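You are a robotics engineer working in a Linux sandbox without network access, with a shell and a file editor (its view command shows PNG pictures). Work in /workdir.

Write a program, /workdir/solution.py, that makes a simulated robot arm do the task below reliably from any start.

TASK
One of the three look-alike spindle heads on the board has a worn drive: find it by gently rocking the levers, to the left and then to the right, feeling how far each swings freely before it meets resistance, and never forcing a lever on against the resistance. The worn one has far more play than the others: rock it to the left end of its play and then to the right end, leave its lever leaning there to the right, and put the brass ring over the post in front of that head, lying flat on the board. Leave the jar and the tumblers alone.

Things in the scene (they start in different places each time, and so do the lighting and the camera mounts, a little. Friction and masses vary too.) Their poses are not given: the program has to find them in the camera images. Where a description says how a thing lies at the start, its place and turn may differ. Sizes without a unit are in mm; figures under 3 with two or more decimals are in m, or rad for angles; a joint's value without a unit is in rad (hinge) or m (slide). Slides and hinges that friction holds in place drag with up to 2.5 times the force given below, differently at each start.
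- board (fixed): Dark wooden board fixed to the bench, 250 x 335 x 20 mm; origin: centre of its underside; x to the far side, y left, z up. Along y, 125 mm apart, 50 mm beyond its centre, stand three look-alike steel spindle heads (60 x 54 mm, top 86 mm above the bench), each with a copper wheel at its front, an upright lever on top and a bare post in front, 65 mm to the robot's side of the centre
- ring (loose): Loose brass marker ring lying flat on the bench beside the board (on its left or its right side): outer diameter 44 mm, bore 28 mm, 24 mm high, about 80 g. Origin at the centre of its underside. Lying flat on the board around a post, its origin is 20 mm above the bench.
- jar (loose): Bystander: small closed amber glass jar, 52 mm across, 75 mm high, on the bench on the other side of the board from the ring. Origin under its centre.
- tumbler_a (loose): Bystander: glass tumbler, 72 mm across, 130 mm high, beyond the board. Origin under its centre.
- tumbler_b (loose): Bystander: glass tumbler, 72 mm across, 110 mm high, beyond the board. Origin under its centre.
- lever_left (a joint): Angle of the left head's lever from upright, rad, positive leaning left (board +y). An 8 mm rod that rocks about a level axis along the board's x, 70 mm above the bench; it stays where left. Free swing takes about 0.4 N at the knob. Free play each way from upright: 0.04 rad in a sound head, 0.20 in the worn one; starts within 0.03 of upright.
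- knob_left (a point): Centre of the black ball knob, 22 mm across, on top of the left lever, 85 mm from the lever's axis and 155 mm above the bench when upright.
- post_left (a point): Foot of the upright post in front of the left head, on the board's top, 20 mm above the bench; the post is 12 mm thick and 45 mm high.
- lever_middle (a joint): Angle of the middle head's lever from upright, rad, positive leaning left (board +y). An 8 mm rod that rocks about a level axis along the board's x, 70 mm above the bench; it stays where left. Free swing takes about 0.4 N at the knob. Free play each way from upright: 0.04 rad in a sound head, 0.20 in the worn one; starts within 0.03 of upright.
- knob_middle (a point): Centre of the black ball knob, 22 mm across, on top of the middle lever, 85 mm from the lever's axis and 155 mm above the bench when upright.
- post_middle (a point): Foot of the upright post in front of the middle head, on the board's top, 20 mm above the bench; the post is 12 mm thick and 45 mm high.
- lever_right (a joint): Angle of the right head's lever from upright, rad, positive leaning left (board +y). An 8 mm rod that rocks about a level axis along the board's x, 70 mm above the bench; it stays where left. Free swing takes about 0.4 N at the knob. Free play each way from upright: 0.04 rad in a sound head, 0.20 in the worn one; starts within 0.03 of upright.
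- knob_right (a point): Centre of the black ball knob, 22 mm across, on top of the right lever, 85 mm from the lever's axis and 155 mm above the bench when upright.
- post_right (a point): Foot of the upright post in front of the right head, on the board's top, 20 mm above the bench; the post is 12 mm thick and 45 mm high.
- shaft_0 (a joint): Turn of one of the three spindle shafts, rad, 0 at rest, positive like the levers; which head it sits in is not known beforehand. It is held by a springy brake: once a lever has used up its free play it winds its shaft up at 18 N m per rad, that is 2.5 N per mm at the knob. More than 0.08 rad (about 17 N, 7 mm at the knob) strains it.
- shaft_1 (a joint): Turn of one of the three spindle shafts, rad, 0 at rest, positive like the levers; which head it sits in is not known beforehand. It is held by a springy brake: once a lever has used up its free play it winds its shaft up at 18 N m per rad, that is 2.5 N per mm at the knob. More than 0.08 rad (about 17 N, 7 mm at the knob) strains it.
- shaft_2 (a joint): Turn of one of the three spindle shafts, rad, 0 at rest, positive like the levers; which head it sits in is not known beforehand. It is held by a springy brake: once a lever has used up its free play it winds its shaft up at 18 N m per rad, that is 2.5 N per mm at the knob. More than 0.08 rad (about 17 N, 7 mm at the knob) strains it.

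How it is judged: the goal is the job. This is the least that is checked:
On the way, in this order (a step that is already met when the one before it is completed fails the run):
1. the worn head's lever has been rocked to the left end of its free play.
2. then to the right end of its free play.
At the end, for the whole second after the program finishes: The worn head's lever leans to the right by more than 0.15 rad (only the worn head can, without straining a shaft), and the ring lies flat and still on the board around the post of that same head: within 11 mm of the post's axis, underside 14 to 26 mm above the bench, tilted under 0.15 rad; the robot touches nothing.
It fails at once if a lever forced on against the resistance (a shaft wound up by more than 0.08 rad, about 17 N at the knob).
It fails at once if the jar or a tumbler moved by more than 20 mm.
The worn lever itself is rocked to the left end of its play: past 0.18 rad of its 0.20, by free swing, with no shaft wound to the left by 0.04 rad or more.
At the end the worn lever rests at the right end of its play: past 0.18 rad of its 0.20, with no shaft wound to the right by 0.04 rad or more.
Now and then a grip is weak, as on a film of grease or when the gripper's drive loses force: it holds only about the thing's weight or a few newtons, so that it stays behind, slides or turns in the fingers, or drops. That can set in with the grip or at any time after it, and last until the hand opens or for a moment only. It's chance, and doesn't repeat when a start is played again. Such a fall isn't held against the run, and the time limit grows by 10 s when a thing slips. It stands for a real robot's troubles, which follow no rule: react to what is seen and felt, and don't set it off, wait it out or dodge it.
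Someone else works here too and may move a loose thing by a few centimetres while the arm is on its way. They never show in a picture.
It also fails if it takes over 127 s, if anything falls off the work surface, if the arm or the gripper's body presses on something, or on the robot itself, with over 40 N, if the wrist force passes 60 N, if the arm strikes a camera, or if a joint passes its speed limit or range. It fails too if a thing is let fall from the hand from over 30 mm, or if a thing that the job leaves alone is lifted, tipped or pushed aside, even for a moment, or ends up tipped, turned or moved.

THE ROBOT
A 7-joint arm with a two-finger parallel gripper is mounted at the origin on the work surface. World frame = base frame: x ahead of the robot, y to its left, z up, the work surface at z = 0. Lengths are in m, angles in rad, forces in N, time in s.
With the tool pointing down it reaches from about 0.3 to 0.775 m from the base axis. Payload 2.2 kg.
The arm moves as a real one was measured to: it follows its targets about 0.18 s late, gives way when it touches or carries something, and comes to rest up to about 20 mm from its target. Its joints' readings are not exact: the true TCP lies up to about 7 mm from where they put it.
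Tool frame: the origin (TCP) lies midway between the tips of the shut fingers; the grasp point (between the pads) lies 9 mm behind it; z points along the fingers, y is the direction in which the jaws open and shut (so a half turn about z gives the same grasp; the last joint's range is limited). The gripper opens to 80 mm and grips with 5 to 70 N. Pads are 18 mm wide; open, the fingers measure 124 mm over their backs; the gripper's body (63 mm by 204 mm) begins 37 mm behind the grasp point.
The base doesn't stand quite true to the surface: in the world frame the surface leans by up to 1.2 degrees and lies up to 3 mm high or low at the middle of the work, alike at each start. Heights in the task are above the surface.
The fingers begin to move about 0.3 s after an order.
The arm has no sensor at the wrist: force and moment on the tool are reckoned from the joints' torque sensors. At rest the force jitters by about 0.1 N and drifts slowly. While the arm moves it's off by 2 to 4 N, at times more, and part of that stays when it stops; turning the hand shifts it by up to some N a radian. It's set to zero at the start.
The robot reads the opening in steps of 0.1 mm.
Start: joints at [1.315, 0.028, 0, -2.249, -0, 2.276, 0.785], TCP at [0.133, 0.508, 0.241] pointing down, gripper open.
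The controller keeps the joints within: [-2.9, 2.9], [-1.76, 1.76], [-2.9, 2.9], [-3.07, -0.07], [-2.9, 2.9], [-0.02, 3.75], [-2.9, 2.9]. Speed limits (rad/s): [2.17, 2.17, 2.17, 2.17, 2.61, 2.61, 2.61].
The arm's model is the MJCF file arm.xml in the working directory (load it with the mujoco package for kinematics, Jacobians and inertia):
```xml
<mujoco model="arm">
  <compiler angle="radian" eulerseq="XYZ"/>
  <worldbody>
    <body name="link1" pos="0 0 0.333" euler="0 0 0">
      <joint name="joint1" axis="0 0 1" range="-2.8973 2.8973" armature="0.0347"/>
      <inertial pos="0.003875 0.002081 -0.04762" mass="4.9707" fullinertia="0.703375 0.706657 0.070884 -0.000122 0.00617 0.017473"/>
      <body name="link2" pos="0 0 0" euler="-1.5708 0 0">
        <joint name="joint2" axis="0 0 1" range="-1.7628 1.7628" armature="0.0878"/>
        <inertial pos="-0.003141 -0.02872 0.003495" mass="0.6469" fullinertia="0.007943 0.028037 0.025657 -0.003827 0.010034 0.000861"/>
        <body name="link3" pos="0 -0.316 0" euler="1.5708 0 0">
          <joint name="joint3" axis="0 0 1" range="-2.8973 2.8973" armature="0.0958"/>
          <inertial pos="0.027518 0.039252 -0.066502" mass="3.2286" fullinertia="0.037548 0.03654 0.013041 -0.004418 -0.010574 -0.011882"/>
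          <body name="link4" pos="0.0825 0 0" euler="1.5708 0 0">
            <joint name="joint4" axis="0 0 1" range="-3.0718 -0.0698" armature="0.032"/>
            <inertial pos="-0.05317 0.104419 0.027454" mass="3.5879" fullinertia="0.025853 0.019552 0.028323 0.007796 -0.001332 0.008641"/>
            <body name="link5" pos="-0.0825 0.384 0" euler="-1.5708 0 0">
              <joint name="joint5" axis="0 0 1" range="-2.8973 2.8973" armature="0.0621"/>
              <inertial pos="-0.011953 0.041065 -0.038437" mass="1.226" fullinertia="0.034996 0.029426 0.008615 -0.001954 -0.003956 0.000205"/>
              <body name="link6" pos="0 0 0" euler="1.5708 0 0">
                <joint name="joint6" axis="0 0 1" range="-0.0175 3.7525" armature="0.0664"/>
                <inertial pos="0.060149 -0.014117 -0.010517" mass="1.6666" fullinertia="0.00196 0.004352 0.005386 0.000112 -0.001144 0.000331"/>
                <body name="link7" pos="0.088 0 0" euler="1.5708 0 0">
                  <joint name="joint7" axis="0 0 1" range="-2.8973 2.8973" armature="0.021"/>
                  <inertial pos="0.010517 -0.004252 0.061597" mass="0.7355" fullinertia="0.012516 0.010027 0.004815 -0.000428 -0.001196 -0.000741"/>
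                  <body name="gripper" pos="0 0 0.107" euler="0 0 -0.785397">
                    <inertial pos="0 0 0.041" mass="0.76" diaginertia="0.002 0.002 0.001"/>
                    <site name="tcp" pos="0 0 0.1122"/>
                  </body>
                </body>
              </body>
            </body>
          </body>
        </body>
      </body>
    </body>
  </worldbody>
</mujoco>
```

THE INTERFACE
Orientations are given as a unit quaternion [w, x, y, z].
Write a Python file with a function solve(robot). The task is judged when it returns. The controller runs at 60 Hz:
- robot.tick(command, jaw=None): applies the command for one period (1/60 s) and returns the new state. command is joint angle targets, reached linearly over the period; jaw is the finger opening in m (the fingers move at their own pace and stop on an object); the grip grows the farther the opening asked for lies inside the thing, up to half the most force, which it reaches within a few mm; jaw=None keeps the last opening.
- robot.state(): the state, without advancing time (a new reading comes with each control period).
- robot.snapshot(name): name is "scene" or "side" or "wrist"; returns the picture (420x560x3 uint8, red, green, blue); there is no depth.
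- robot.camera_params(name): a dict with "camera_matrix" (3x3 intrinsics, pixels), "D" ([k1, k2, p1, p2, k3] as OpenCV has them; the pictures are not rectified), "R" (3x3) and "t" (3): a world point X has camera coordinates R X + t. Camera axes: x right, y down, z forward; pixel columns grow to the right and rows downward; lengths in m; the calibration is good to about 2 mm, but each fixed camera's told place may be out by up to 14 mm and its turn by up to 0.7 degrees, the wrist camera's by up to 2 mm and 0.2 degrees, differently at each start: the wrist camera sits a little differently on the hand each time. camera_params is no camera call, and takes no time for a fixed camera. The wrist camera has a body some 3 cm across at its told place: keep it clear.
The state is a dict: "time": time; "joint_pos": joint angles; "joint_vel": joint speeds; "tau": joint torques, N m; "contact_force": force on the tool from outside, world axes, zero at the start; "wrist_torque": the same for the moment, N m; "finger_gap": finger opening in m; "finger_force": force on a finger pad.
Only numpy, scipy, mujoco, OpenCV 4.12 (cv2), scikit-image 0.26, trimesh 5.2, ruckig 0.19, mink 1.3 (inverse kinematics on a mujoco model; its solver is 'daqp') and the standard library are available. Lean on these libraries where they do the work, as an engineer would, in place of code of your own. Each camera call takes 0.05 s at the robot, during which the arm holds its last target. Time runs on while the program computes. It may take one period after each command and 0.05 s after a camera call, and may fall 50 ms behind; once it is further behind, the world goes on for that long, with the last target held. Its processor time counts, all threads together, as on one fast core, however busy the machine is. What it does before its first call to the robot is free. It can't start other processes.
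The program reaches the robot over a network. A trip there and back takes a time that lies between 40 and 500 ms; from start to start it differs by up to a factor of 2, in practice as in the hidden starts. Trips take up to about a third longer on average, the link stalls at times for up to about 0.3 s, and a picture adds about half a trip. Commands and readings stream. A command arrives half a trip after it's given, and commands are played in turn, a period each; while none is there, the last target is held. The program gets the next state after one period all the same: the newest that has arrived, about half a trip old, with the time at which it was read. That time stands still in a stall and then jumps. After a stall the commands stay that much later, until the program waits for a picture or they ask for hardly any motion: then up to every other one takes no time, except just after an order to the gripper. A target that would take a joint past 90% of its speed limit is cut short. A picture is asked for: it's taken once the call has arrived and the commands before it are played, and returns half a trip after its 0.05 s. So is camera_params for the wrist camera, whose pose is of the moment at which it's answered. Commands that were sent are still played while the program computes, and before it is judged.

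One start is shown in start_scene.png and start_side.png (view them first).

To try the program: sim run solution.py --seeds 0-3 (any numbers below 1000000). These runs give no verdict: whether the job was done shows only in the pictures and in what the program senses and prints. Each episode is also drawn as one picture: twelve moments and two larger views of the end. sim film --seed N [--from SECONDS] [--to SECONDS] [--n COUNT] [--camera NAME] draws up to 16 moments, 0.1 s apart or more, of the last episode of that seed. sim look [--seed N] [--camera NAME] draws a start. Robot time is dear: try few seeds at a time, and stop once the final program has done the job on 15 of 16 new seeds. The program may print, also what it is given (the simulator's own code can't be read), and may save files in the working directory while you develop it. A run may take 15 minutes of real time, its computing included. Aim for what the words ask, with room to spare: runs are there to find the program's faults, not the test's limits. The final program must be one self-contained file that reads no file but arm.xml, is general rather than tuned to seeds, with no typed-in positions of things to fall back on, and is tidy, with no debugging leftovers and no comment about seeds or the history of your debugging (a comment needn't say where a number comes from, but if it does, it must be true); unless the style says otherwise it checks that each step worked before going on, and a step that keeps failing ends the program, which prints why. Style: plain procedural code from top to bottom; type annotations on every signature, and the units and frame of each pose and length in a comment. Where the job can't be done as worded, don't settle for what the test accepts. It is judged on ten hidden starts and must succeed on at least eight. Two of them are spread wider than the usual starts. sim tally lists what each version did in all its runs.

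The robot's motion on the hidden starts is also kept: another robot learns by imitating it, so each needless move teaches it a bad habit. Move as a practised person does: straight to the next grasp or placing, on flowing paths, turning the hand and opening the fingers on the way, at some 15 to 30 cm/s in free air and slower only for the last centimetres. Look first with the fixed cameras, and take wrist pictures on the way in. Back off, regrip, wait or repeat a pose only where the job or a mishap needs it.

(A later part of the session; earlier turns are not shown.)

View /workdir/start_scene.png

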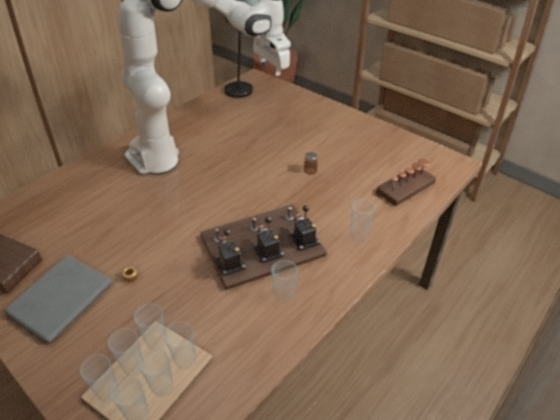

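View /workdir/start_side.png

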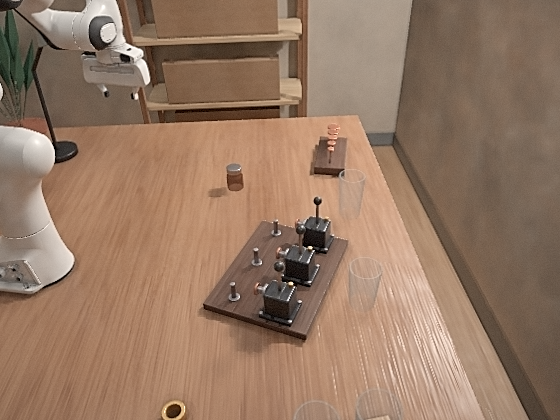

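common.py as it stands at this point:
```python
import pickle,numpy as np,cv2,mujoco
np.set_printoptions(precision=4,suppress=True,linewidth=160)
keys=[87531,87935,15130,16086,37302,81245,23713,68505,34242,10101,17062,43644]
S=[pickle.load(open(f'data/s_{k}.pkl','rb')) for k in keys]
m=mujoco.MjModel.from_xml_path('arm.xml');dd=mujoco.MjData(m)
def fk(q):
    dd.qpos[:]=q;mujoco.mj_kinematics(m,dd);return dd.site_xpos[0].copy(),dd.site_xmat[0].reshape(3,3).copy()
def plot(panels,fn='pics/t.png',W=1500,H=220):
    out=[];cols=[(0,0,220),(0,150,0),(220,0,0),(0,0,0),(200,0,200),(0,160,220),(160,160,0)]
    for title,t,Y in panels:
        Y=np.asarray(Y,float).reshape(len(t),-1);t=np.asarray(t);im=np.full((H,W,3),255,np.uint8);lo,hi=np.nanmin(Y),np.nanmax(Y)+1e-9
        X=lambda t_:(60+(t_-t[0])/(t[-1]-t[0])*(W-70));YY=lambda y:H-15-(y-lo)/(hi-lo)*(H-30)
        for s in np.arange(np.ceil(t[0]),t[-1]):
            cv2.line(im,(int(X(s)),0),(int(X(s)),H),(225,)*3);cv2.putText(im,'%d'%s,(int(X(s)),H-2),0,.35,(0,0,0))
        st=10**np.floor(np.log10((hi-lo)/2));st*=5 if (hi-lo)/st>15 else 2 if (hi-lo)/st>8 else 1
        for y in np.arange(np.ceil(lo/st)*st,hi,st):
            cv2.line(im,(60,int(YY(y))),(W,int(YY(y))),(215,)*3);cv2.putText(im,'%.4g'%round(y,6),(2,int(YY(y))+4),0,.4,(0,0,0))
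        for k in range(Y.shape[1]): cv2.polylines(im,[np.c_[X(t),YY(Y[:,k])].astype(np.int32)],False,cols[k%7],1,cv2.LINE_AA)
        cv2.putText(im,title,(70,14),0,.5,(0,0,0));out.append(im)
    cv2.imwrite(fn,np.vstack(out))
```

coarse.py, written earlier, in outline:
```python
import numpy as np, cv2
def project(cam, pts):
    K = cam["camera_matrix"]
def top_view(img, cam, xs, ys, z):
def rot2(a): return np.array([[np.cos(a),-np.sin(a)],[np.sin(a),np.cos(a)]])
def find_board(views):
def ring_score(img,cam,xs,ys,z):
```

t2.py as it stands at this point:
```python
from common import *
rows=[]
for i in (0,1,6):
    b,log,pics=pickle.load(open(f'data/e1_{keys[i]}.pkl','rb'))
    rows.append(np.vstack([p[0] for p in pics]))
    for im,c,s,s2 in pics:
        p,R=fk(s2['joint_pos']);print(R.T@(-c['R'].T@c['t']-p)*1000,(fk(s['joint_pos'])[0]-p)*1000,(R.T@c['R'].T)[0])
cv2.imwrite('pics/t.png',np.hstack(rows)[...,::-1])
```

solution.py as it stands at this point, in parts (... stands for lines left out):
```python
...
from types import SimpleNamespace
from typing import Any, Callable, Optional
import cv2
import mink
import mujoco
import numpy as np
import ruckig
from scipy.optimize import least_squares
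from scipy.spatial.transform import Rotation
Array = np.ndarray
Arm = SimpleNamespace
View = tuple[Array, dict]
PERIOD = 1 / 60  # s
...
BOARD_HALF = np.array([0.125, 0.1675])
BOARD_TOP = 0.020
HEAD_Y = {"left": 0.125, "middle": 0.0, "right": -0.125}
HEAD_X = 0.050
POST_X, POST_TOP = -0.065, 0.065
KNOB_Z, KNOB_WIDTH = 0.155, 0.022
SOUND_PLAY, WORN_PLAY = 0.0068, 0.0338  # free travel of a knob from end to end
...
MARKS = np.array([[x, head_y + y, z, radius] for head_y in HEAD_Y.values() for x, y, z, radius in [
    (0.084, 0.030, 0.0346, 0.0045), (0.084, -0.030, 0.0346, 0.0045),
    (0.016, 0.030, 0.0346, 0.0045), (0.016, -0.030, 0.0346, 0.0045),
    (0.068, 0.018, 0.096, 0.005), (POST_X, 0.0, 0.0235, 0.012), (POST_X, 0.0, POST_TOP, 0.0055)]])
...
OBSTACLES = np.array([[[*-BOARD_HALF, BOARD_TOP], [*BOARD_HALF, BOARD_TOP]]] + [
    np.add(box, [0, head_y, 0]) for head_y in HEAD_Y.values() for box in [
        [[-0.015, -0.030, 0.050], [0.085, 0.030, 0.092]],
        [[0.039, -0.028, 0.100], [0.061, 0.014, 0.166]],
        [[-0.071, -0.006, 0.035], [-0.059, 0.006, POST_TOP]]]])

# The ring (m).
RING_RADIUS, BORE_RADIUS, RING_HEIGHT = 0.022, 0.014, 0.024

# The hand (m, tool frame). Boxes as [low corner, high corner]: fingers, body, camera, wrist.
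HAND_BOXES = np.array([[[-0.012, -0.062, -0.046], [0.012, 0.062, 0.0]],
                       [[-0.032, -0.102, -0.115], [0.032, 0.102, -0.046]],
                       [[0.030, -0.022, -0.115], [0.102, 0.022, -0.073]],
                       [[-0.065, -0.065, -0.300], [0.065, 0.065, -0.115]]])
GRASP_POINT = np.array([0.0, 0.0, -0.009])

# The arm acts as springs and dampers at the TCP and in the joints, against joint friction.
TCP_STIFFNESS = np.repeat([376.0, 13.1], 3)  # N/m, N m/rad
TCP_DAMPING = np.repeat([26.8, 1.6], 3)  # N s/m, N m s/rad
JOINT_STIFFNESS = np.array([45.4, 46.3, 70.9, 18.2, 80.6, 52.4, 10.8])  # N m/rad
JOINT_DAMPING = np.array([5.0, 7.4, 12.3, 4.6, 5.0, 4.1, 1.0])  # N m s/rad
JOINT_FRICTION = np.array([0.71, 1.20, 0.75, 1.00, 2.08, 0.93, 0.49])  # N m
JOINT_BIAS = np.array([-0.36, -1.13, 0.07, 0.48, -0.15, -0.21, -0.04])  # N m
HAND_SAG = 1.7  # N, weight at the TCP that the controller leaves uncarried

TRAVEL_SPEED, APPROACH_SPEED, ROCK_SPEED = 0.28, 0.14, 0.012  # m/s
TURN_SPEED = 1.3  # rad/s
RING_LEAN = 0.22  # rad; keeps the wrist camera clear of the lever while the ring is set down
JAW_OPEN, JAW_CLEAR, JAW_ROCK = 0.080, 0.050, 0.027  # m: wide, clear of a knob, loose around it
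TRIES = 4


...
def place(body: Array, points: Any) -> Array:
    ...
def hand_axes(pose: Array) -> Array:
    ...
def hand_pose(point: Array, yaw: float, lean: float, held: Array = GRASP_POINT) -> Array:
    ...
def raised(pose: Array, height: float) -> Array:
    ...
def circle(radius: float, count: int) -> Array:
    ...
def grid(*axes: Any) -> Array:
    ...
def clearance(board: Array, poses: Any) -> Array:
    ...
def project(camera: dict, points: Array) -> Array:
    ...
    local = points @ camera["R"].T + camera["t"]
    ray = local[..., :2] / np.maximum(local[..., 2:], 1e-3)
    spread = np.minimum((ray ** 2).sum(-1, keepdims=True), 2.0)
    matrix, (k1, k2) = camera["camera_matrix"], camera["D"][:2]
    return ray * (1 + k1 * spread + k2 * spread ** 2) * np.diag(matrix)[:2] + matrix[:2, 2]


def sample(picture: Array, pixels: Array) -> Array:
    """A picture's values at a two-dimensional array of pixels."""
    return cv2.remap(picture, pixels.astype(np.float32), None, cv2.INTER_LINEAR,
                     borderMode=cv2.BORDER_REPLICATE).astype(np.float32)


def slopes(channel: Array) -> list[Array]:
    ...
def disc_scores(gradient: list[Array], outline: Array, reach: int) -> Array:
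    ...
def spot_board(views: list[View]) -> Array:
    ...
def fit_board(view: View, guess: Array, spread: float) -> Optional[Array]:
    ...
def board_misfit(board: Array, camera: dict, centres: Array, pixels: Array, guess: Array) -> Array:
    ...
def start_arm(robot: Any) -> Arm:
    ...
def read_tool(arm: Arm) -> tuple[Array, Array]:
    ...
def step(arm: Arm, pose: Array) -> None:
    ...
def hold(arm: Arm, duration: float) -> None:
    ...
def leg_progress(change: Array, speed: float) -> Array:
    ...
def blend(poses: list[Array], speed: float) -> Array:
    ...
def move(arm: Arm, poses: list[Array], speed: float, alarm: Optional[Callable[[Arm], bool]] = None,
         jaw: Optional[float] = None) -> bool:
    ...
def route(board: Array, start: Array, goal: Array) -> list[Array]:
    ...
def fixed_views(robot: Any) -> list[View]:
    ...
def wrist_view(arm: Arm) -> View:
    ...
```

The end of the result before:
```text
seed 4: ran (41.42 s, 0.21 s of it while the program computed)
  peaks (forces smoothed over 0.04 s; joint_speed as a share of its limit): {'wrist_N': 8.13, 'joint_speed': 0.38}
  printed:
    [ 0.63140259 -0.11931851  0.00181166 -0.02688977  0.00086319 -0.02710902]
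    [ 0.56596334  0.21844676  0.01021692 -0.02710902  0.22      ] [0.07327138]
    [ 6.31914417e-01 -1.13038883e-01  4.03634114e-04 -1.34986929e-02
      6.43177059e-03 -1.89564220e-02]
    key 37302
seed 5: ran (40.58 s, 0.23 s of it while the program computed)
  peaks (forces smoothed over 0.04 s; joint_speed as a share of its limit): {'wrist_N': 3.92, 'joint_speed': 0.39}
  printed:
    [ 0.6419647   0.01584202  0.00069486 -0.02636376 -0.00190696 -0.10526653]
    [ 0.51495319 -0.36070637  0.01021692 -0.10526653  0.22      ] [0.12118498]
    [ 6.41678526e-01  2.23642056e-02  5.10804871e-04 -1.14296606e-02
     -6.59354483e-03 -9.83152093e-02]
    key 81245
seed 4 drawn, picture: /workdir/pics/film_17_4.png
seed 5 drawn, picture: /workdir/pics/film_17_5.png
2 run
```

```bash
cd /workdir; cat > show.py <<'E'
from common import *
from coarse import rot2
import sys
P=[];ims=[]
for k in sys.argv[1:]:
    log,pics,fix,calls=pickle.load(open(f'data/r_{k}.pkl','rb'))
    b=[c[3] for c in calls if c[0]=='fit_board'][0]
    t=np.arange(len(log))/60;Rb=np.eye(3);Rb[:2,:2]=rot2(b[5])
    pc=(np.array([l[0][:3] for l in log])-b[:3])@Rb*1000;pm=(np.array([fk(l[2]['joint_pos'])[0] for l in log])-b[:3])@Rb*1000
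    F=np.array([l[2]['contact_force'] for l in log])@Rb;w=lambda y:np.clip((y+62.5)%125-62.5,-35,35)
    P+=[('y ref, y, x, z',t,np.c_[w(pc[:,1]),w(pm[:,1]),np.clip(pm-pc,-10,10)[:,[0,2]]]),('F',t,F),('finger force',t,[min(l[2]['finger_force'],10) for l in log]),('gap',t,[[l[2]['finger_gap']*1000,l[3]*1000] for l in log])]
    for v,n,s in pics: print(n/60,s['time'],(fk(s['joint_pos'])[0]-log[n-1][0][:3])*1000,s['finger_gap'],s['finger_force'])
    ims+=[p[0][0] for p in pics]
plot(P,W=1800)
while len(ims)%4: ims.append(ims[0]*0)
cv2.imwrite('pics/w.png',cv2.resize(np.vstack([np.hstack(ims[i:i+4]) for i in range(0,len(ims),4)]),None,fx=.85,fy=.85,interpolation=cv2.INTER_AREA)[...,::-1])
E
python show.py 37302 81245
```

View /workdir/pics/t.png

View /workdir/pics/w.png

```text
3.3 5.3333 [ 2.1655 -0.1493  0.7459] 0.049996 0.0
4.966666666666667 7.5833 [-0.017   0.4082 -0.6121] 0.027028 0.0
11.6 14.825 [-0.0916  0.4537 -0.7478] 0.027028 0.4288086108863354
18.233333333333334 21.9833 [ 0.0533  0.5092 -0.7376] 0.027028 0.0
25.533333333333335 29.9083 [-0.3974  0.8275 -1.4622] 0.077836 0.0
28.2 33.1167 [-0.3634  0.2396 -0.7965] 0.043036 34.9980121475528
30.5 36.125 [ 0.7789 -1.4907  0.2508] 0.043036 34.99673119018553
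33.71666666666667 39.925 [1.5748 0.665  3.1429] 0.069948 0.0
3.1 5.0917 [2.4271 0.9697 0.0507] 0.049996 0.0
4.783333333333333 7.3917 [-0.0645  0.4066 -0.6489] 0.027028 0.0
11.416666666666666 14.5917 [-0.2086  0.402  -0.8526] 0.027028 0.0
18.05 21.75 [-0.1687  0.5065 -0.8217] 0.027028 0.32583849504590034
24.783333333333335 29.1583 [-1.0615 -0.0353 -1.4139] 0.078184 0.0
27.4 32.2833 [-0.9001  0.2951 -0.7485] 0.043616 34.941667186212726
29.883333333333333 35.3083 [1.1905 2.0684 0.4702] 0.043616 34.93415333912708
33.1 39.0833 [ 1.5293 -0.3735  3.8475] 0.069948 0.0
```

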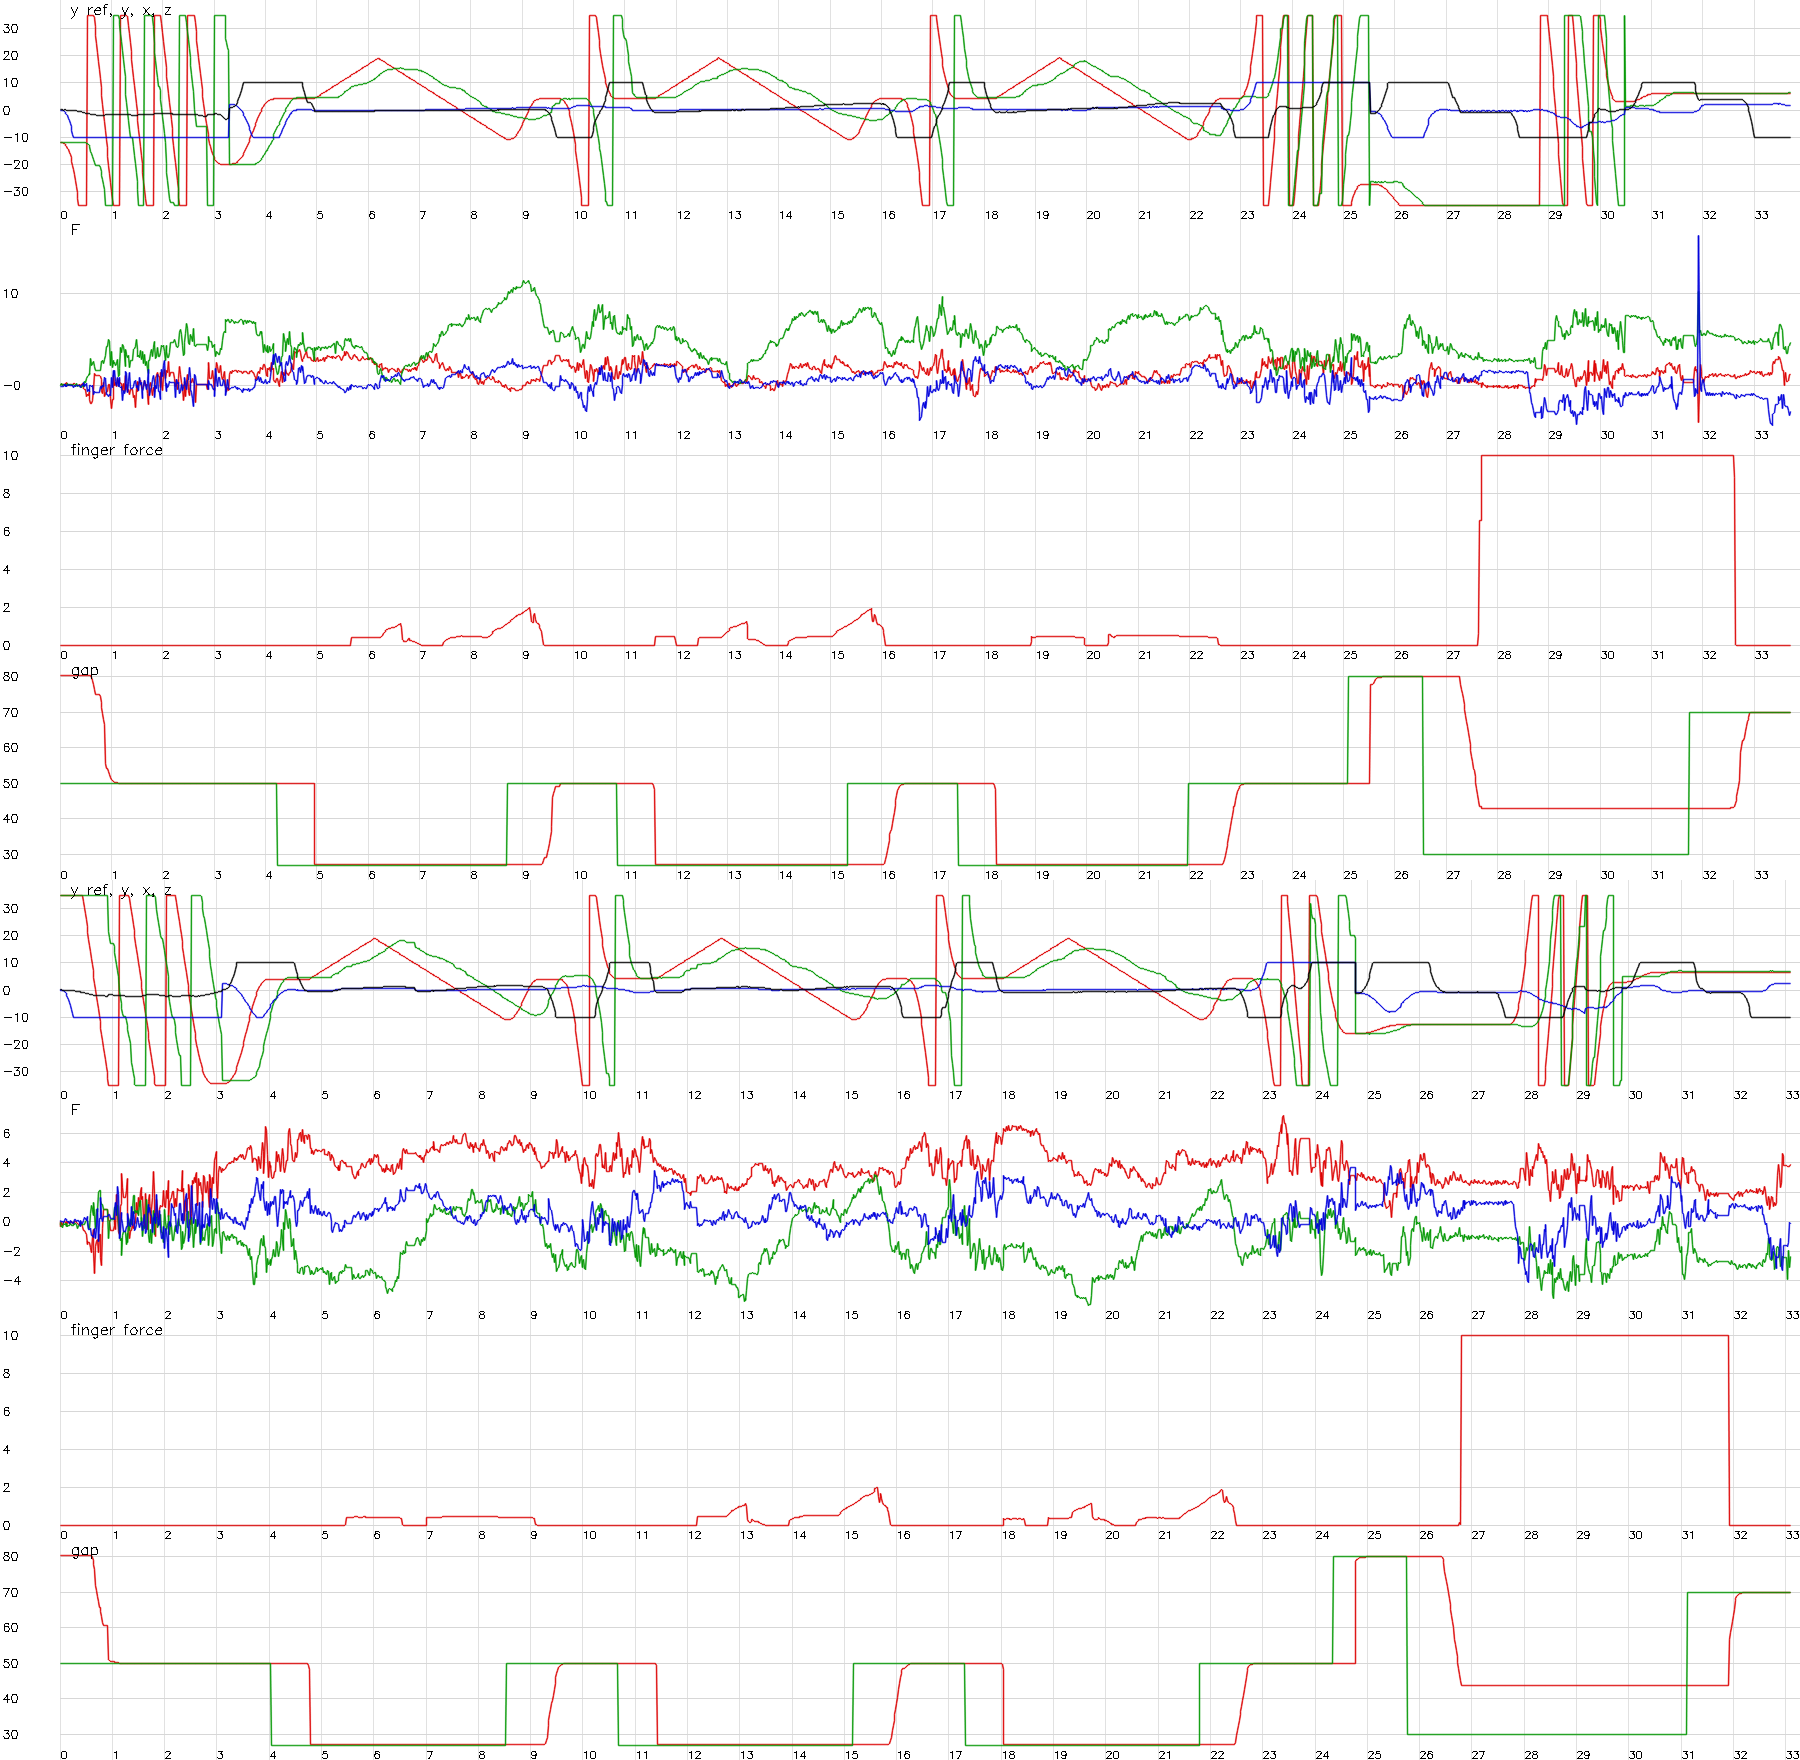

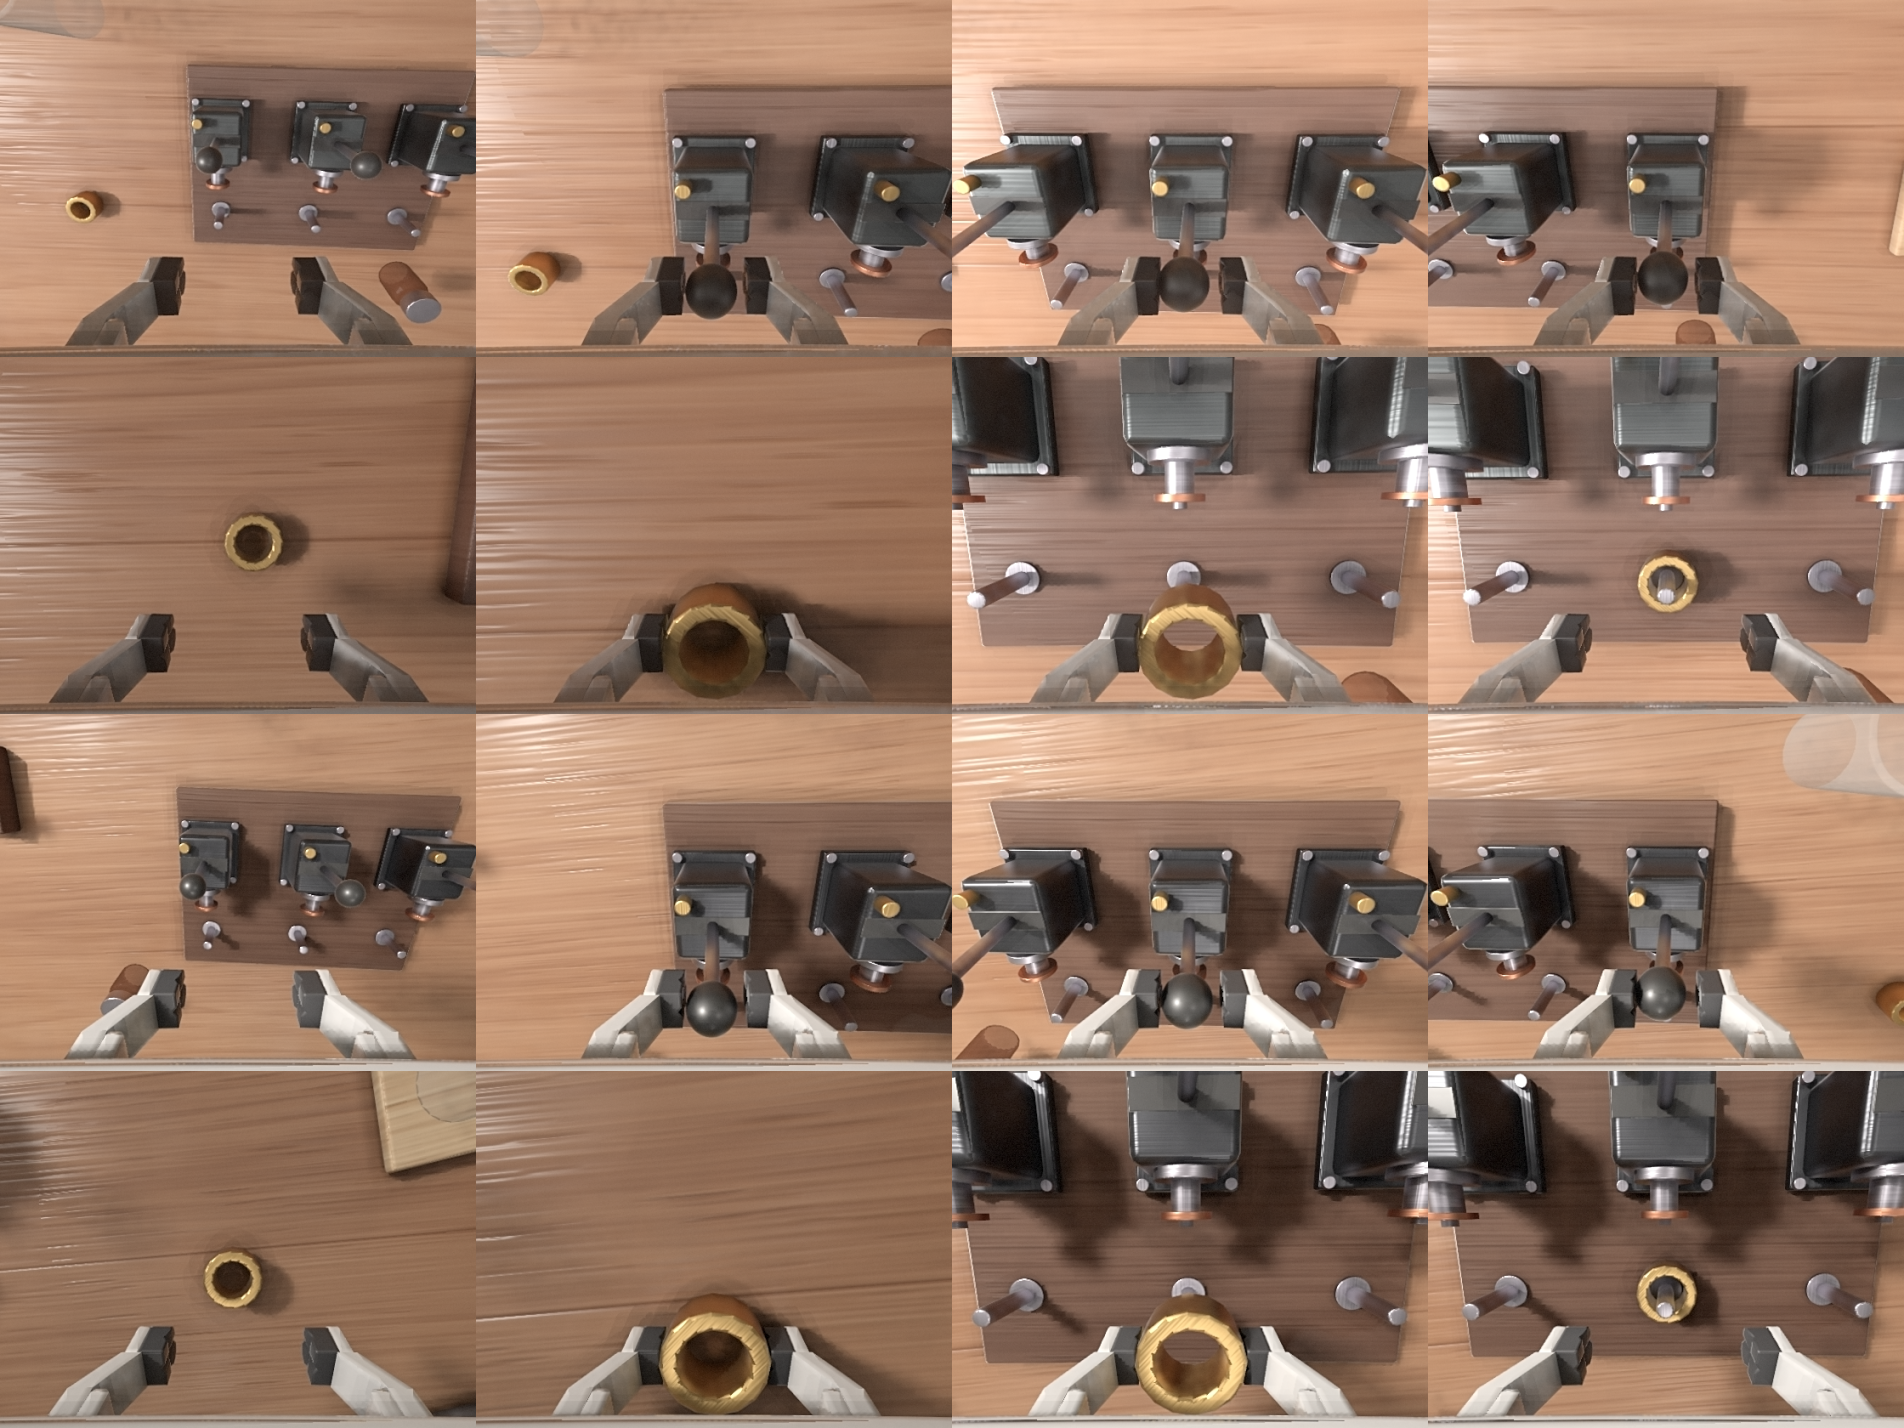

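```bash
cd /workdir; cat > ring.txt <<'E'
def spot_ring(views: list[View], board: Array) -> Array:
    """Roughly where the ring lies (m, world): where the views show a deep brown bore in a lighter rim."""
    cell = 0.003  # m
    plane = grid(np.arange(0.15, 0.85, cell), np.arange(-0.7, 0.7, cell), RING_HEIGHT)[:, :, 0]  # m, world
    to_rim = np.rint(circle((RING_RADIUS + BORE_RADIUS) / 2, 8)[:, :2] / cell).astype(int)
    total = np.zeros(plane.shape[:2], np.float32)
    for picture, camera in views:
        _, green, blue = cv2.split(np.log(sample(picture, project(camera, plane)) + 15))
        colour = cv2.GaussianBlur(green - blue, (0, 0), 2.7) - cv2.blur(green - blue, (41, 41))
        light = cv2.GaussianBlur(green, (0, 0), 0.7)
        rim = np.min([np.roll(light, shift, (0, 1)) for shift in to_rim], 0) - cv2.GaussianBlur(green, (0, 0), 1.3)
        score = colour.clip(0) * (rim + 0.1).clip(0, 0.7)
        total += score + cv2.dilate(score, np.ones((21, 21)))  # the cameras disagree by centimetres
    nearby = (np.linalg.norm(plane, axis=2) < 0.82) & (np.linalg.norm(plane - board[:3], axis=2) < 0.7)
    return plane[nearby][total[nearby].argmax()] - [0, 0, RING_HEIGHT]


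def fit_ring(view: View, guess: Array, spread: float) -> Optional[Array]:
    """The ring's body pose from its yellow upper face in a wrist view, within `spread` of `guess` (m, world)."""
    picture, camera = view
    red, green, blue = cv2.split(picture.astype(np.float32))
    yellow = ((2 * green - red - blue) / (green + 40)).clip(-0.03, 0.22)
    face = np.r_[guess + [0, 0, RING_HEIGHT], 0, 0, 0]  # body pose of the upper face
    rims = np.array([circle(RING_RADIUS, 32), circle(BORE_RADIUS, 32)])

    # Find the yellowest annulus of about the right size.
    centre = project(camera, face[:3])
    size = np.linalg.norm(project(camera, place(face, rims[0])) - centre, axis=1).mean()  # px
    distance = np.linalg.norm(grid(*[np.arange(-int(1.5 * size), int(1.5 * size) + 1)] * 2), axis=2) / size
    on, off = (distance > 0.6) & (distance < 1), (distance < 0.4) | ((distance > 1.15) & (distance < 1.5))
    window = cv2.circle(np.zeros(yellow.shape, np.uint8), centre.astype(int).tolist(),
                        int(size * spread / RING_RADIUS), 1, -1)
    peak = cv2.minMaxLoc(cv2.filter2D(yellow, -1, on / on.sum() - off / off.sum()), window)[3]

    # Choose the height and tilt at which both rims match best.
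    gradient, reach = slopes(5 * yellow), int(0.4 * size)
    best_score, level = -np.inf, face[2]
    for rise in (-0.010, 0.0, 0.010, 0.020):  # m
        for tilt in np.r_[np.zeros((1, 3)), circle(0.5, 8)]:
            trial = np.r_[back_project(camera, peak, level + rise), tilt]
            outer, inner = (disc_scores(gradient, rim, reach) for rim in project(camera, place(trial, rims[:, ::2])))
            _, score, _, at = cv2.minMaxLoc(outer - inner - 0.3 * np.linalg.norm(tilt))
            if score > best_score:
                best_score, face = score, np.r_[back_project(camera, np.add(peak, at) - reach, level + rise), tilt]

    # Fit the pose to the edges found across both rims.
    outward = circle(1.0, 32)[:, None]
    for width in (0.003, 0.002):  # m
        across = rims[:, :, None] + outward * np.linspace(-width, width, 25)[:, None]
        pixels = project(camera, place(face, across)).reshape(64, 25, 2)
        fall = -np.gradient(cv2.blur(sample(yellow, pixels), (5, 1)), axis=1) * np.repeat([1, -1], 32)[:, None]
        edges, seen = pixels[np.arange(64), fall.argmax(1)], fall.sum(1) > 0.04
        fit = least_squares(rim_misfit, face[:5], loss="cauchy", f_scale=0.5, x_scale=[1, 1, 1, 50, 50], max_nfev=25,
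                            args=(camera, edges[seen], np.repeat([RING_RADIUS, BORE_RADIUS], 32)[seen]))
        face = np.r_[fit.x, 0]
    if (np.abs(fit.fun[:-2]) < 1.0).sum() < 30:
        return None
    return np.r_[place(face, [0, 0, -RING_HEIGHT]), face[3:]]


def rim_misfit(face: Array, camera: dict, edges: Array, radii: Array) -> Array:
    """Misfit (mm) of edges (px) to circles of `radii` (m) on a face, with a slight pull to level.

    `face` is a body pose without its yaw.
    """
    eye, rays = sight_lines(camera, edges)
    normal = Rotation.from_euler("xy", face[3:]).as_matrix()[:, 2]
    hits = eye + rays * ((face[:3] - eye) @ normal / (rays @ normal))[:, None]
    return np.r_[1000 * (np.linalg.norm(hits - face[:3], axis=1) - radii), 3 * face[3:]]

E
cat > rays.txt <<'E'
def sight_lines(camera: dict, pixels: Any) -> tuple[Array, Array]:
    """The camera's place (m, world) and the directions (world) in which it sees the pixels."""
    matrix = camera["camera_matrix"]
    flat = (np.reshape(pixels, (-1, 2)) - matrix[:2, 2]) / np.diag(matrix)[:2]
    if len(flat):
        flat = cv2.undistortPoints(flat[:, None], np.eye(3), camera["D"])[:, 0]
    return -camera["t"] @ camera["R"], np.c_[flat, np.ones(len(flat))] @ camera["R"]


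def back_project(camera: dict, pixel: Any, height: float) -> Array:
    """The point (m, world) seen at a pixel, given its world z (m)."""
    eye, (ray,) = sight_lines(camera, pixel)
    return eye + ray * (height - eye[2]) / ray[2]


E
cat > task.txt <<'E'
# ---------------------------------------------------------------- the levers

def push_to_resistance(arm: Arm, upright: Array, way: Array) -> Optional[float]:
    """Push the knob along `way` (unit, world) until it resists.

    Returns how far (m) from the hand pose `upright` the free swing ended, or None if it didn't.
    """
    firm = 0  # periods for which the pad has felt more than the drag of free swing
    while True:
        step(arm, arm.pose + np.r_[way, 0, 0] * ROCK_SPEED * PERIOD)
        tcp = read_tool(arm)[0]
        travel, held_back = (tcp - upright[:3]) @ way, (arm.pose[:3] - tcp) @ way  # m
        firm = firm + 1 if travel > -0.002 and arm.state["finger_force"] > RESISTANCE else 0
        if firm >= 3 or held_back > 0.024:
            return travel - GIVE
        if travel > WORN_PLAY:
            return None


def ease_off(arm: Arm, pose: Array) -> None:
    """Let the lever's spring unwind by drawing the plan back to the hand pose at which it met it."""
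    for between in np.linspace(arm.pose, pose, 24)[1:]:
        step(arm, between)


def rock_lever(arm: Arm, board: Array, head: str) -> Optional[float]:
    """Rock a lever between loose fingers, left and then right; its free play (m at the knob), if felt."""
    left = place(board, [0, 1, 0]) - board[:3]
    upright = hand_pose(place(board, [HEAD_X, HEAD_Y[head], KNOB_Z - 0.002]), board[5], 0.0)
    above = raised(upright, 0.042)
    move(arm, [raised(arm.pose, max(above[2] - arm.pose[2], 0)), above, upright], HOP_SPEED, jaw=JAW_ROCK)
    left_end = push_to_resistance(arm, upright, left)
    right_end = None
    if left_end is not None:
        ease_off(arm, upright + np.r_[left, 0, 0] * left_end)
        right_end = push_to_resistance(arm, upright, -left)
    arm.jaw = JAW_CLEAR
    if right_end is None:
        hold(arm, JAW_DELAY)
        return None
    ease_off(arm, upright - np.r_[left, 0, 0] * right_end)
    return left_end + right_end - (JAW_ROCK - KNOB_WIDTH)


def survey_board(arm: Arm, board: Array, head: str) -> tuple[Array, View]:
    """Come in over a head and measure the board's body pose from there; also returns the view."""
    for attempt in range(TRIES):
        over = np.r_[place(board, [HEAD_X, 0.9 * HEAD_Y[head], 0.235 + 0.02 * attempt]), board[5], 0]
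        move(arm, [raised(arm.pose, max(KNOB_Z + 0.03 - arm.pose[2], 0)), over], TRAVEL_SPEED)
        view = wrist_view(arm)
        fitted = fit_board(view, board, 0.045)
        if fitted is not None:
            return fitted, view
        board = spot_board([view] if attempt % 2 == 0 else fixed_views(arm.robot))
    raise RuntimeError("the wrist camera cannot make out the heads on the board")


def find_worn_head(arm: Arm, board: Array) -> str:
    """Rock the levers in turn up to the worn one, which is left leaning right; returns its name."""
    for head in HEAD_Y:
        for _ in range(TRIES):
            play = rock_lever(arm, board, head)
            if play is not None:
                print(f"{head} lever: {1000 * play:.1f} mm of free play")
                if abs(play - WORN_PLAY) < PLAY_TOLERANCE:
                    return head
                if abs(play - SOUND_PLAY) < PLAY_TOLERANCE:
                    break
            print(f"{head} lever: no clear feel of both ends")
            arm.jaw = JAW_OPEN
            board, _ = survey_board(arm, board, head)
        else:
            raise RuntimeError(f"the play of the {head} lever cannot be felt")
    raise RuntimeError("none of the levers has the play of a worn drive")


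# ---------------------------------------------------------------- the ring

def ring_grasp(board: Array, ring: Array, yaw: float) -> Array:
    """The hand pose that grasps the ring (body pose) clear of the board, turned least from `yaw` (rad)."""
    point = place(ring, [0, 0, GRIP_HEIGHT])
    turns = np.radians(np.arange(-120, 121, 10))
    turns = turns[np.abs(np.pi / 4 + np.arctan2(point[1], point[0]) - yaw - turns) < 2.6]  # the last joint's range
    poses = [hand_pose(point, yaw + turn, RING_LEAN) for turn in turns]
    gaps = np.minimum(clearance(board, poses), clearance(board, [raised(pose, 0.05) for pose in poses]))
    return poses[np.argmax(np.minimum(gaps, 0.025) - 0.004 * np.abs(turns))]


def look_at_ring(arm: Arm, board: Array, rough: Array) -> Optional[Array]:
    """Come in over the ring's rough place (m, world) and measure its body pose from there."""
    over = raised(ring_grasp(board, np.r_[rough, 0, 0, 0], arm.pose[3]), 0.08)
    while clearance(board, [over])[0] < 0.02:
        over = raised(over, 0.02)
    start = arm.pose
    while clearance(board, [start])[0] < 0.02:
        start = raised(start, 0.015)
    if np.linalg.norm((over - start)[:2]) < 0.01:
        move(arm, [over], HOP_SPEED)
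    else:
        move(arm, route(board, start, over), TRAVEL_SPEED)
    return fit_ring(wrist_view(arm), rough, 0.15)


def lost_ring(arm: Arm) -> bool:
    """Whether the fingers have shut farther than the ring allows."""
    return arm.state["finger_gap"] < 2 * RING_RADIUS - 0.005


def grip_ring(arm: Arm, grasp: Array) -> bool:
    """Go down to the hand pose `grasp` and shut the fingers; whether they hold the ring."""
    move(arm, [raised(grasp, 0.045), grasp], APPROACH_SPEED, jaw=JAW_GRIP)
    for _ in range(round(2.0 / PERIOD)):
        hold(arm, PERIOD)
        on_ring = abs(arm.state["finger_gap"] - 2 * RING_RADIUS) < 0.004 and arm.state["finger_force"] > 0.2
        if on_ring or lost_ring(arm):
            break
    arm.load = RING_WEIGHT * on_ring
    return on_ring


def let_go(arm: Arm) -> None:
    """Open the fingers and stay until they have parted."""
    arm.jaw, arm.load = JAW_OPEN, 0.0
    hold(arm, JAW_DELAY)


def lower_ring(arm: Arm, goal: Array) -> bool:
    """Lower the ring from post height to the hand pose `goal`; whether nothing held it up."""
    move(arm, [raised(goal, 0.062), goal], APPROACH_SPEED)
    for _ in range(round(1.2 / PERIOD)):
        if read_tool(arm)[0][2] < goal[2] + 0.012:
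            return True
        hold(arm, PERIOD)
    return False


def carry_to_post(arm: Arm, board: Array, post: Array, free_spot: Array) -> tuple[Array, Array]:
    """Take the gripped ring to the foot of a post (m, board frame) and set it down around it.

    A ring that has turned in the fingers goes back to `free_spot` (m, world) for a new grip.
    Returns the board's body pose as last seen and where the ring was left (m, world).
    """
    held = GRASP_POINT - GRIP_HEIGHT * hand_axes(arm.pose)[2]  # m, tool frame: the ring's origin
    over = hand_pose(place(board, post + [0, 0, 0.078]), board[5], RING_LEAN, held)
    for _ in range(TRIES):
        if not move(arm, route(board, raised(arm.pose, 0.04), over), TRAVEL_SPEED, alarm=lost_ring):
            break
        view = wrist_view(arm)
        if lost_ring(arm):
            break
        tcp, axes = read_tool(arm)
        ring = fit_ring(view, tcp + axes @ held, 0.02)
        if ring is None or np.linalg.norm(ring[3:]) > 0.35:
            print("the ring has turned in the fingers")
            goal = hand_pose(free_spot + [0, 0, 0.008], arm.pose[3], RING_LEAN, held)
            goal = raised(ring_grasp(board, np.r_[free_spot, 0, 0, 0], arm.pose[3]), 0.008)
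            move(arm, route(board, arm.pose, raised(goal, 0.062)), TRAVEL_SPEED)
            lower_ring(arm, goal)
            let_go(arm)
            return board, free_spot
        fitted = fit_board(view, board, 0.018)
        board = board if fitted is None else fitted
        # Aim with the middle of the bore, which allows for a slight tilt.
        middle = (place(ring, [0, 0, RING_HEIGHT / 2]) - tcp) @ axes  # m, tool frame
        if lower_ring(arm, hand_pose(place(board, post + [0, 0, RING_HEIGHT / 2]), over[3], RING_LEAN, middle)):
            let_go(arm)
            return board, place(board, post)
        print("the ring caught on the post")
    else:
        raise RuntimeError("the ring will not go over the post")
    print("the ring slipped from the fingers")
    arm.jaw, arm.load = JAW_OPEN, 0.0
    return board, read_tool(arm)[0] * [1, 1, 0]


def mark_head(arm: Arm, board: Array, head: str, rough: Array) -> None:
    """Fetch the ring from its rough place (m, world) until it is seen lying around a head's post."""
    post = np.array([POST_X, HEAD_Y[head], BOARD_TOP])  # m, board frame
    free_spot = None
    arm.jaw = JAW_OPEN
    for _ in range(2 * TRIES):
        ring = look_at_ring(arm, board, rough)
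        if ring is None:
            print("the ring is not where it was expected")
            move(arm, [raised(arm.pose, 0.26 - arm.pose[2])], TRAVEL_SPEED)
            rough = spot_ring([wrist_view(arm), *fixed_views(arm.robot)], board)
            continue
        rough = ring[:3]
        miss = rough - place(board, post)  # m, world
        if np.linalg.norm(miss[:2]) < 0.011 and abs(miss[2]) < 0.007 and np.linalg.norm(ring[3:]) < 0.25:
            print(f"the ring lies around the {head} post, {1000 * np.linalg.norm(miss[:2]):.1f} mm off its axis")
            return
        free_spot = rough if free_spot is None else free_spot
        grasp = ring_grasp(board, ring, arm.pose[3])
        if clearance(board, [grasp])[0] < 0.001:
            raise RuntimeError("the ring lies where the hand cannot get at it")
        if grip_ring(arm, grasp):
            board, rough = carry_to_post(arm, board, post, free_spot)
        else:
            print("the fingers missed the ring")
            let_go(arm)
    raise RuntimeError("the ring could not be laid around the post")


def solve(robot: Any) -> None:
    """Do the job, or print why it could not be done."""
    try:
        arm = start_arm(robot)
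        views = fixed_views(robot)
        arm.jaw = JAW_CLEAR
        board, view = survey_board(arm, spot_board(views), "left")
        rough = spot_ring([*views, view], board)
        mark_head(arm, board, find_worn_head(arm, board), rough)
    except RuntimeError as reason:
        print(f"stopped: {reason}")
E
python - <<'E'
s=open('solution.py').read()
s=s.replace('#RING\n',open('ring.txt').read()).replace('#TASK\n',open('task.txt').read()).replace('def sample(',open('rays.txt').read()+'def sample(')
s=s.replace("            goal = hand_pose(free_spot + [0, 0, 0.008], arm.pose[3], RING_LEAN, held)\n","")
s=s.replace("TRAVEL_SPEED, APPROACH_SPEED, ROCK_SPEED = 0.28, 0.14, 0.012","TRAVEL_SPEED, HOP_SPEED, APPROACH_SPEED, ROCK_SPEED = 0.28, 0.20, 0.12, 0.014")
s=s.replace("TRIES = 4\n","""JAW_DELAY = 0.35  # s from an order until the fingers are under way
RESISTANCE = 1.0  # N on a pad: well over the drag of free swing, far under what strains a shaft
GIVE = 0.003  # m that the TCP's reading passes the end of free swing by until that is felt
PLAY_TOLERANCE = 0.007  # m at the knob
TRIES = 4
""")
s=s.replace("0.022, 0.014, 0.024\n","0.022, 0.014, 0.024\nGRIP_HEIGHT = 0.017  # of the grasp point above its underside\nRING_WEIGHT = 0.8  # N\n")
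open('solution.py','w').write(s)
E
cat > t4.py <<'E'
from common import *
import solution as s,time
for d in S:
    v=[d['scene'],d['side']];b=s.spot_board(v);print(b,s.spot_ring(v,b))
for k in (37302,81245):
    log,pics,fix,calls=pickle.load(open(f'data/r_{k}.pkl','rb'));b=[c[3] for c in calls if c[0]=='fit_board']
    for i,y in ((1,.125),(2,0),(3,-.125)):
        p,R=fk(pics[i][2]['joint_pos']);bb=s.fit_board(pics[i][0],b[0],.018);print('knob in tool',(s.place(bb,[.05,y,.155])-p)@R*1000,bb)
    for i in (4,5,6,7):
        p,R=fk(pics[i][2]['joint_pos']);g=p-[0,0,.008] if i in(5,6) else np.r_[p[:2],.02*(i==7)]
        t=time.process_time();r=s.fit_ring(pics[i][0],g,.02 if i in (5,6) else .15);print(i,r,(r[:3]-p)*1000,time.process_time()-t)
    print(s.place(b[1],[-.065,0,.02]))
for i in (0,1,6):
    b,log,pics=pickle.load(open(f'data/e1_{keys[i]}.pkl','rb'))
    for j in (2,3):print(s.fit_ring(pics[j][:2],fk(pics[j][2]['joint_pos'])[0]*[1,1,0],.15))
E
python t4.py
```

```text
[ 0.525   0.05    0.      0.      0.     -0.2443] [0.414 0.329 0.   ]
[0.63   0.005  0.     0.     0.     0.1745] [0.528 0.302 0.   ]
[ 0.565   0.045   0.      0.      0.     -0.1047] [ 0.501 -0.199  0.   ]
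[ 0.595 -0.045  0.     0.     0.     0.384] [0.516 0.353 0.   ]
[ 0.62 -0.12  0.    0.    0.    0.  ] [0.552 0.218 0.   ]
[ 0.64    0.      0.      0.      0.     -0.0698] [ 0.507 -0.361  0.   ]
[0.595  0.01   0.     0.     0.     0.1047] [ 0.525 -0.433  0.   ]
[ 0.625  -0.07    0.      0.      0.     -0.2443] [0.462 0.428 0.   ]
[ 0.62    0.01    0.      0.      0.     -0.1047] [ 0.483 -0.211  0.   ]
[ 0.63   -0.06    0.      0.      0.     -0.2094] [0.534 0.209 0.   ]
[ 0.58   -0.035   0.      0.      0.     -0.1047] [ 0.507 -0.304  0.   ]
[ 0.58   -0.065   0.      0.      0.     -0.6632] [0.447 0.32  0.   ]
knob in tool [ -0.4781  -2.3865 -10.6724] [ 0.6312 -0.1158  0.0022 -0.022  -0.0002 -0.027 ]
knob in tool [ 0.6682 -2.1502 -8.1233] [ 0.6317 -0.1168  0.0003 -0.0267  0.003  -0.0251]
knob in tool [ 1.6051 -1.8752 -6.1084] [ 0.6321 -0.1175 -0.002  -0.0304  0.0066 -0.0264]
4 [ 0.5636  0.218  -0.0062 -0.0369 -0.063   0.    ] [  24.9721  -13.8032 -104.6996] 0.04197106400000017
5 [ 0.5606  0.219  -0.0016 -0.0116  0.026   0.    ] [ -5.0349   0.3607 -11.0095] 0.04953615099999986
6 [ 0.5662 -0.116   0.0917 -0.022  -0.0415  0.    ] [ -3.1622   0.1689 -11.5877] 0.04939722099999999
7 [ 0.5663 -0.113   0.0166 -0.0418 -0.0182  0.    ] [ -4.3696  -2.2904 -94.5683] 0.03817049499999969
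[ 0.5671 -0.1115  0.0208]
knob in tool [ -1.5772  -2.1332 -11.2614] [ 0.6407  0.0195  0.0015 -0.0198 -0.0011 -0.1039]
knob in tool [-0.0733 -2.432  -8.4528] [ 0.642   0.0183 -0.0007 -0.0274 -0.0022 -0.1016]
knob in tool [ 1.6122 -2.3023 -6.115 ] [ 0.6428  0.0178 -0.0034 -0.0301  0.0004 -0.1016]
4 [ 0.5134 -0.361   0.0007 -0.0417 -0.0068  0.    ] [  8.5005   2.0348 -97.8952] 0.03745767500000019
5 [ 0.5141 -0.3606  0.0029 -0.0206 -0.0067  0.    ] [ 0.0911 -0.1706 -6.5346] 0.03969625499999996
6 [ 0.5816  0.0271  0.0964 -0.02   -0.0175  0.    ] [ 1.0207 -0.3644 -5.8572] 0.03866531499999981
7 [ 0.5788  0.0266  0.0183 -0.0646  0.0033  0.    ] [ -1.459   -1.9791 -92.8448] 0.03659616599999982
[0.5769 0.029  0.0201]
[ 0.4245  0.3235 -0.0017 -0.0012 -0.0939  0.    ]
None
[ 0.5174  0.321  -0.0116 -0.0153  0.0981  0.    ]
None
[ 0.5217 -0.4424  0.0029 -0.0172 -0.0173  0.    ]
None
```

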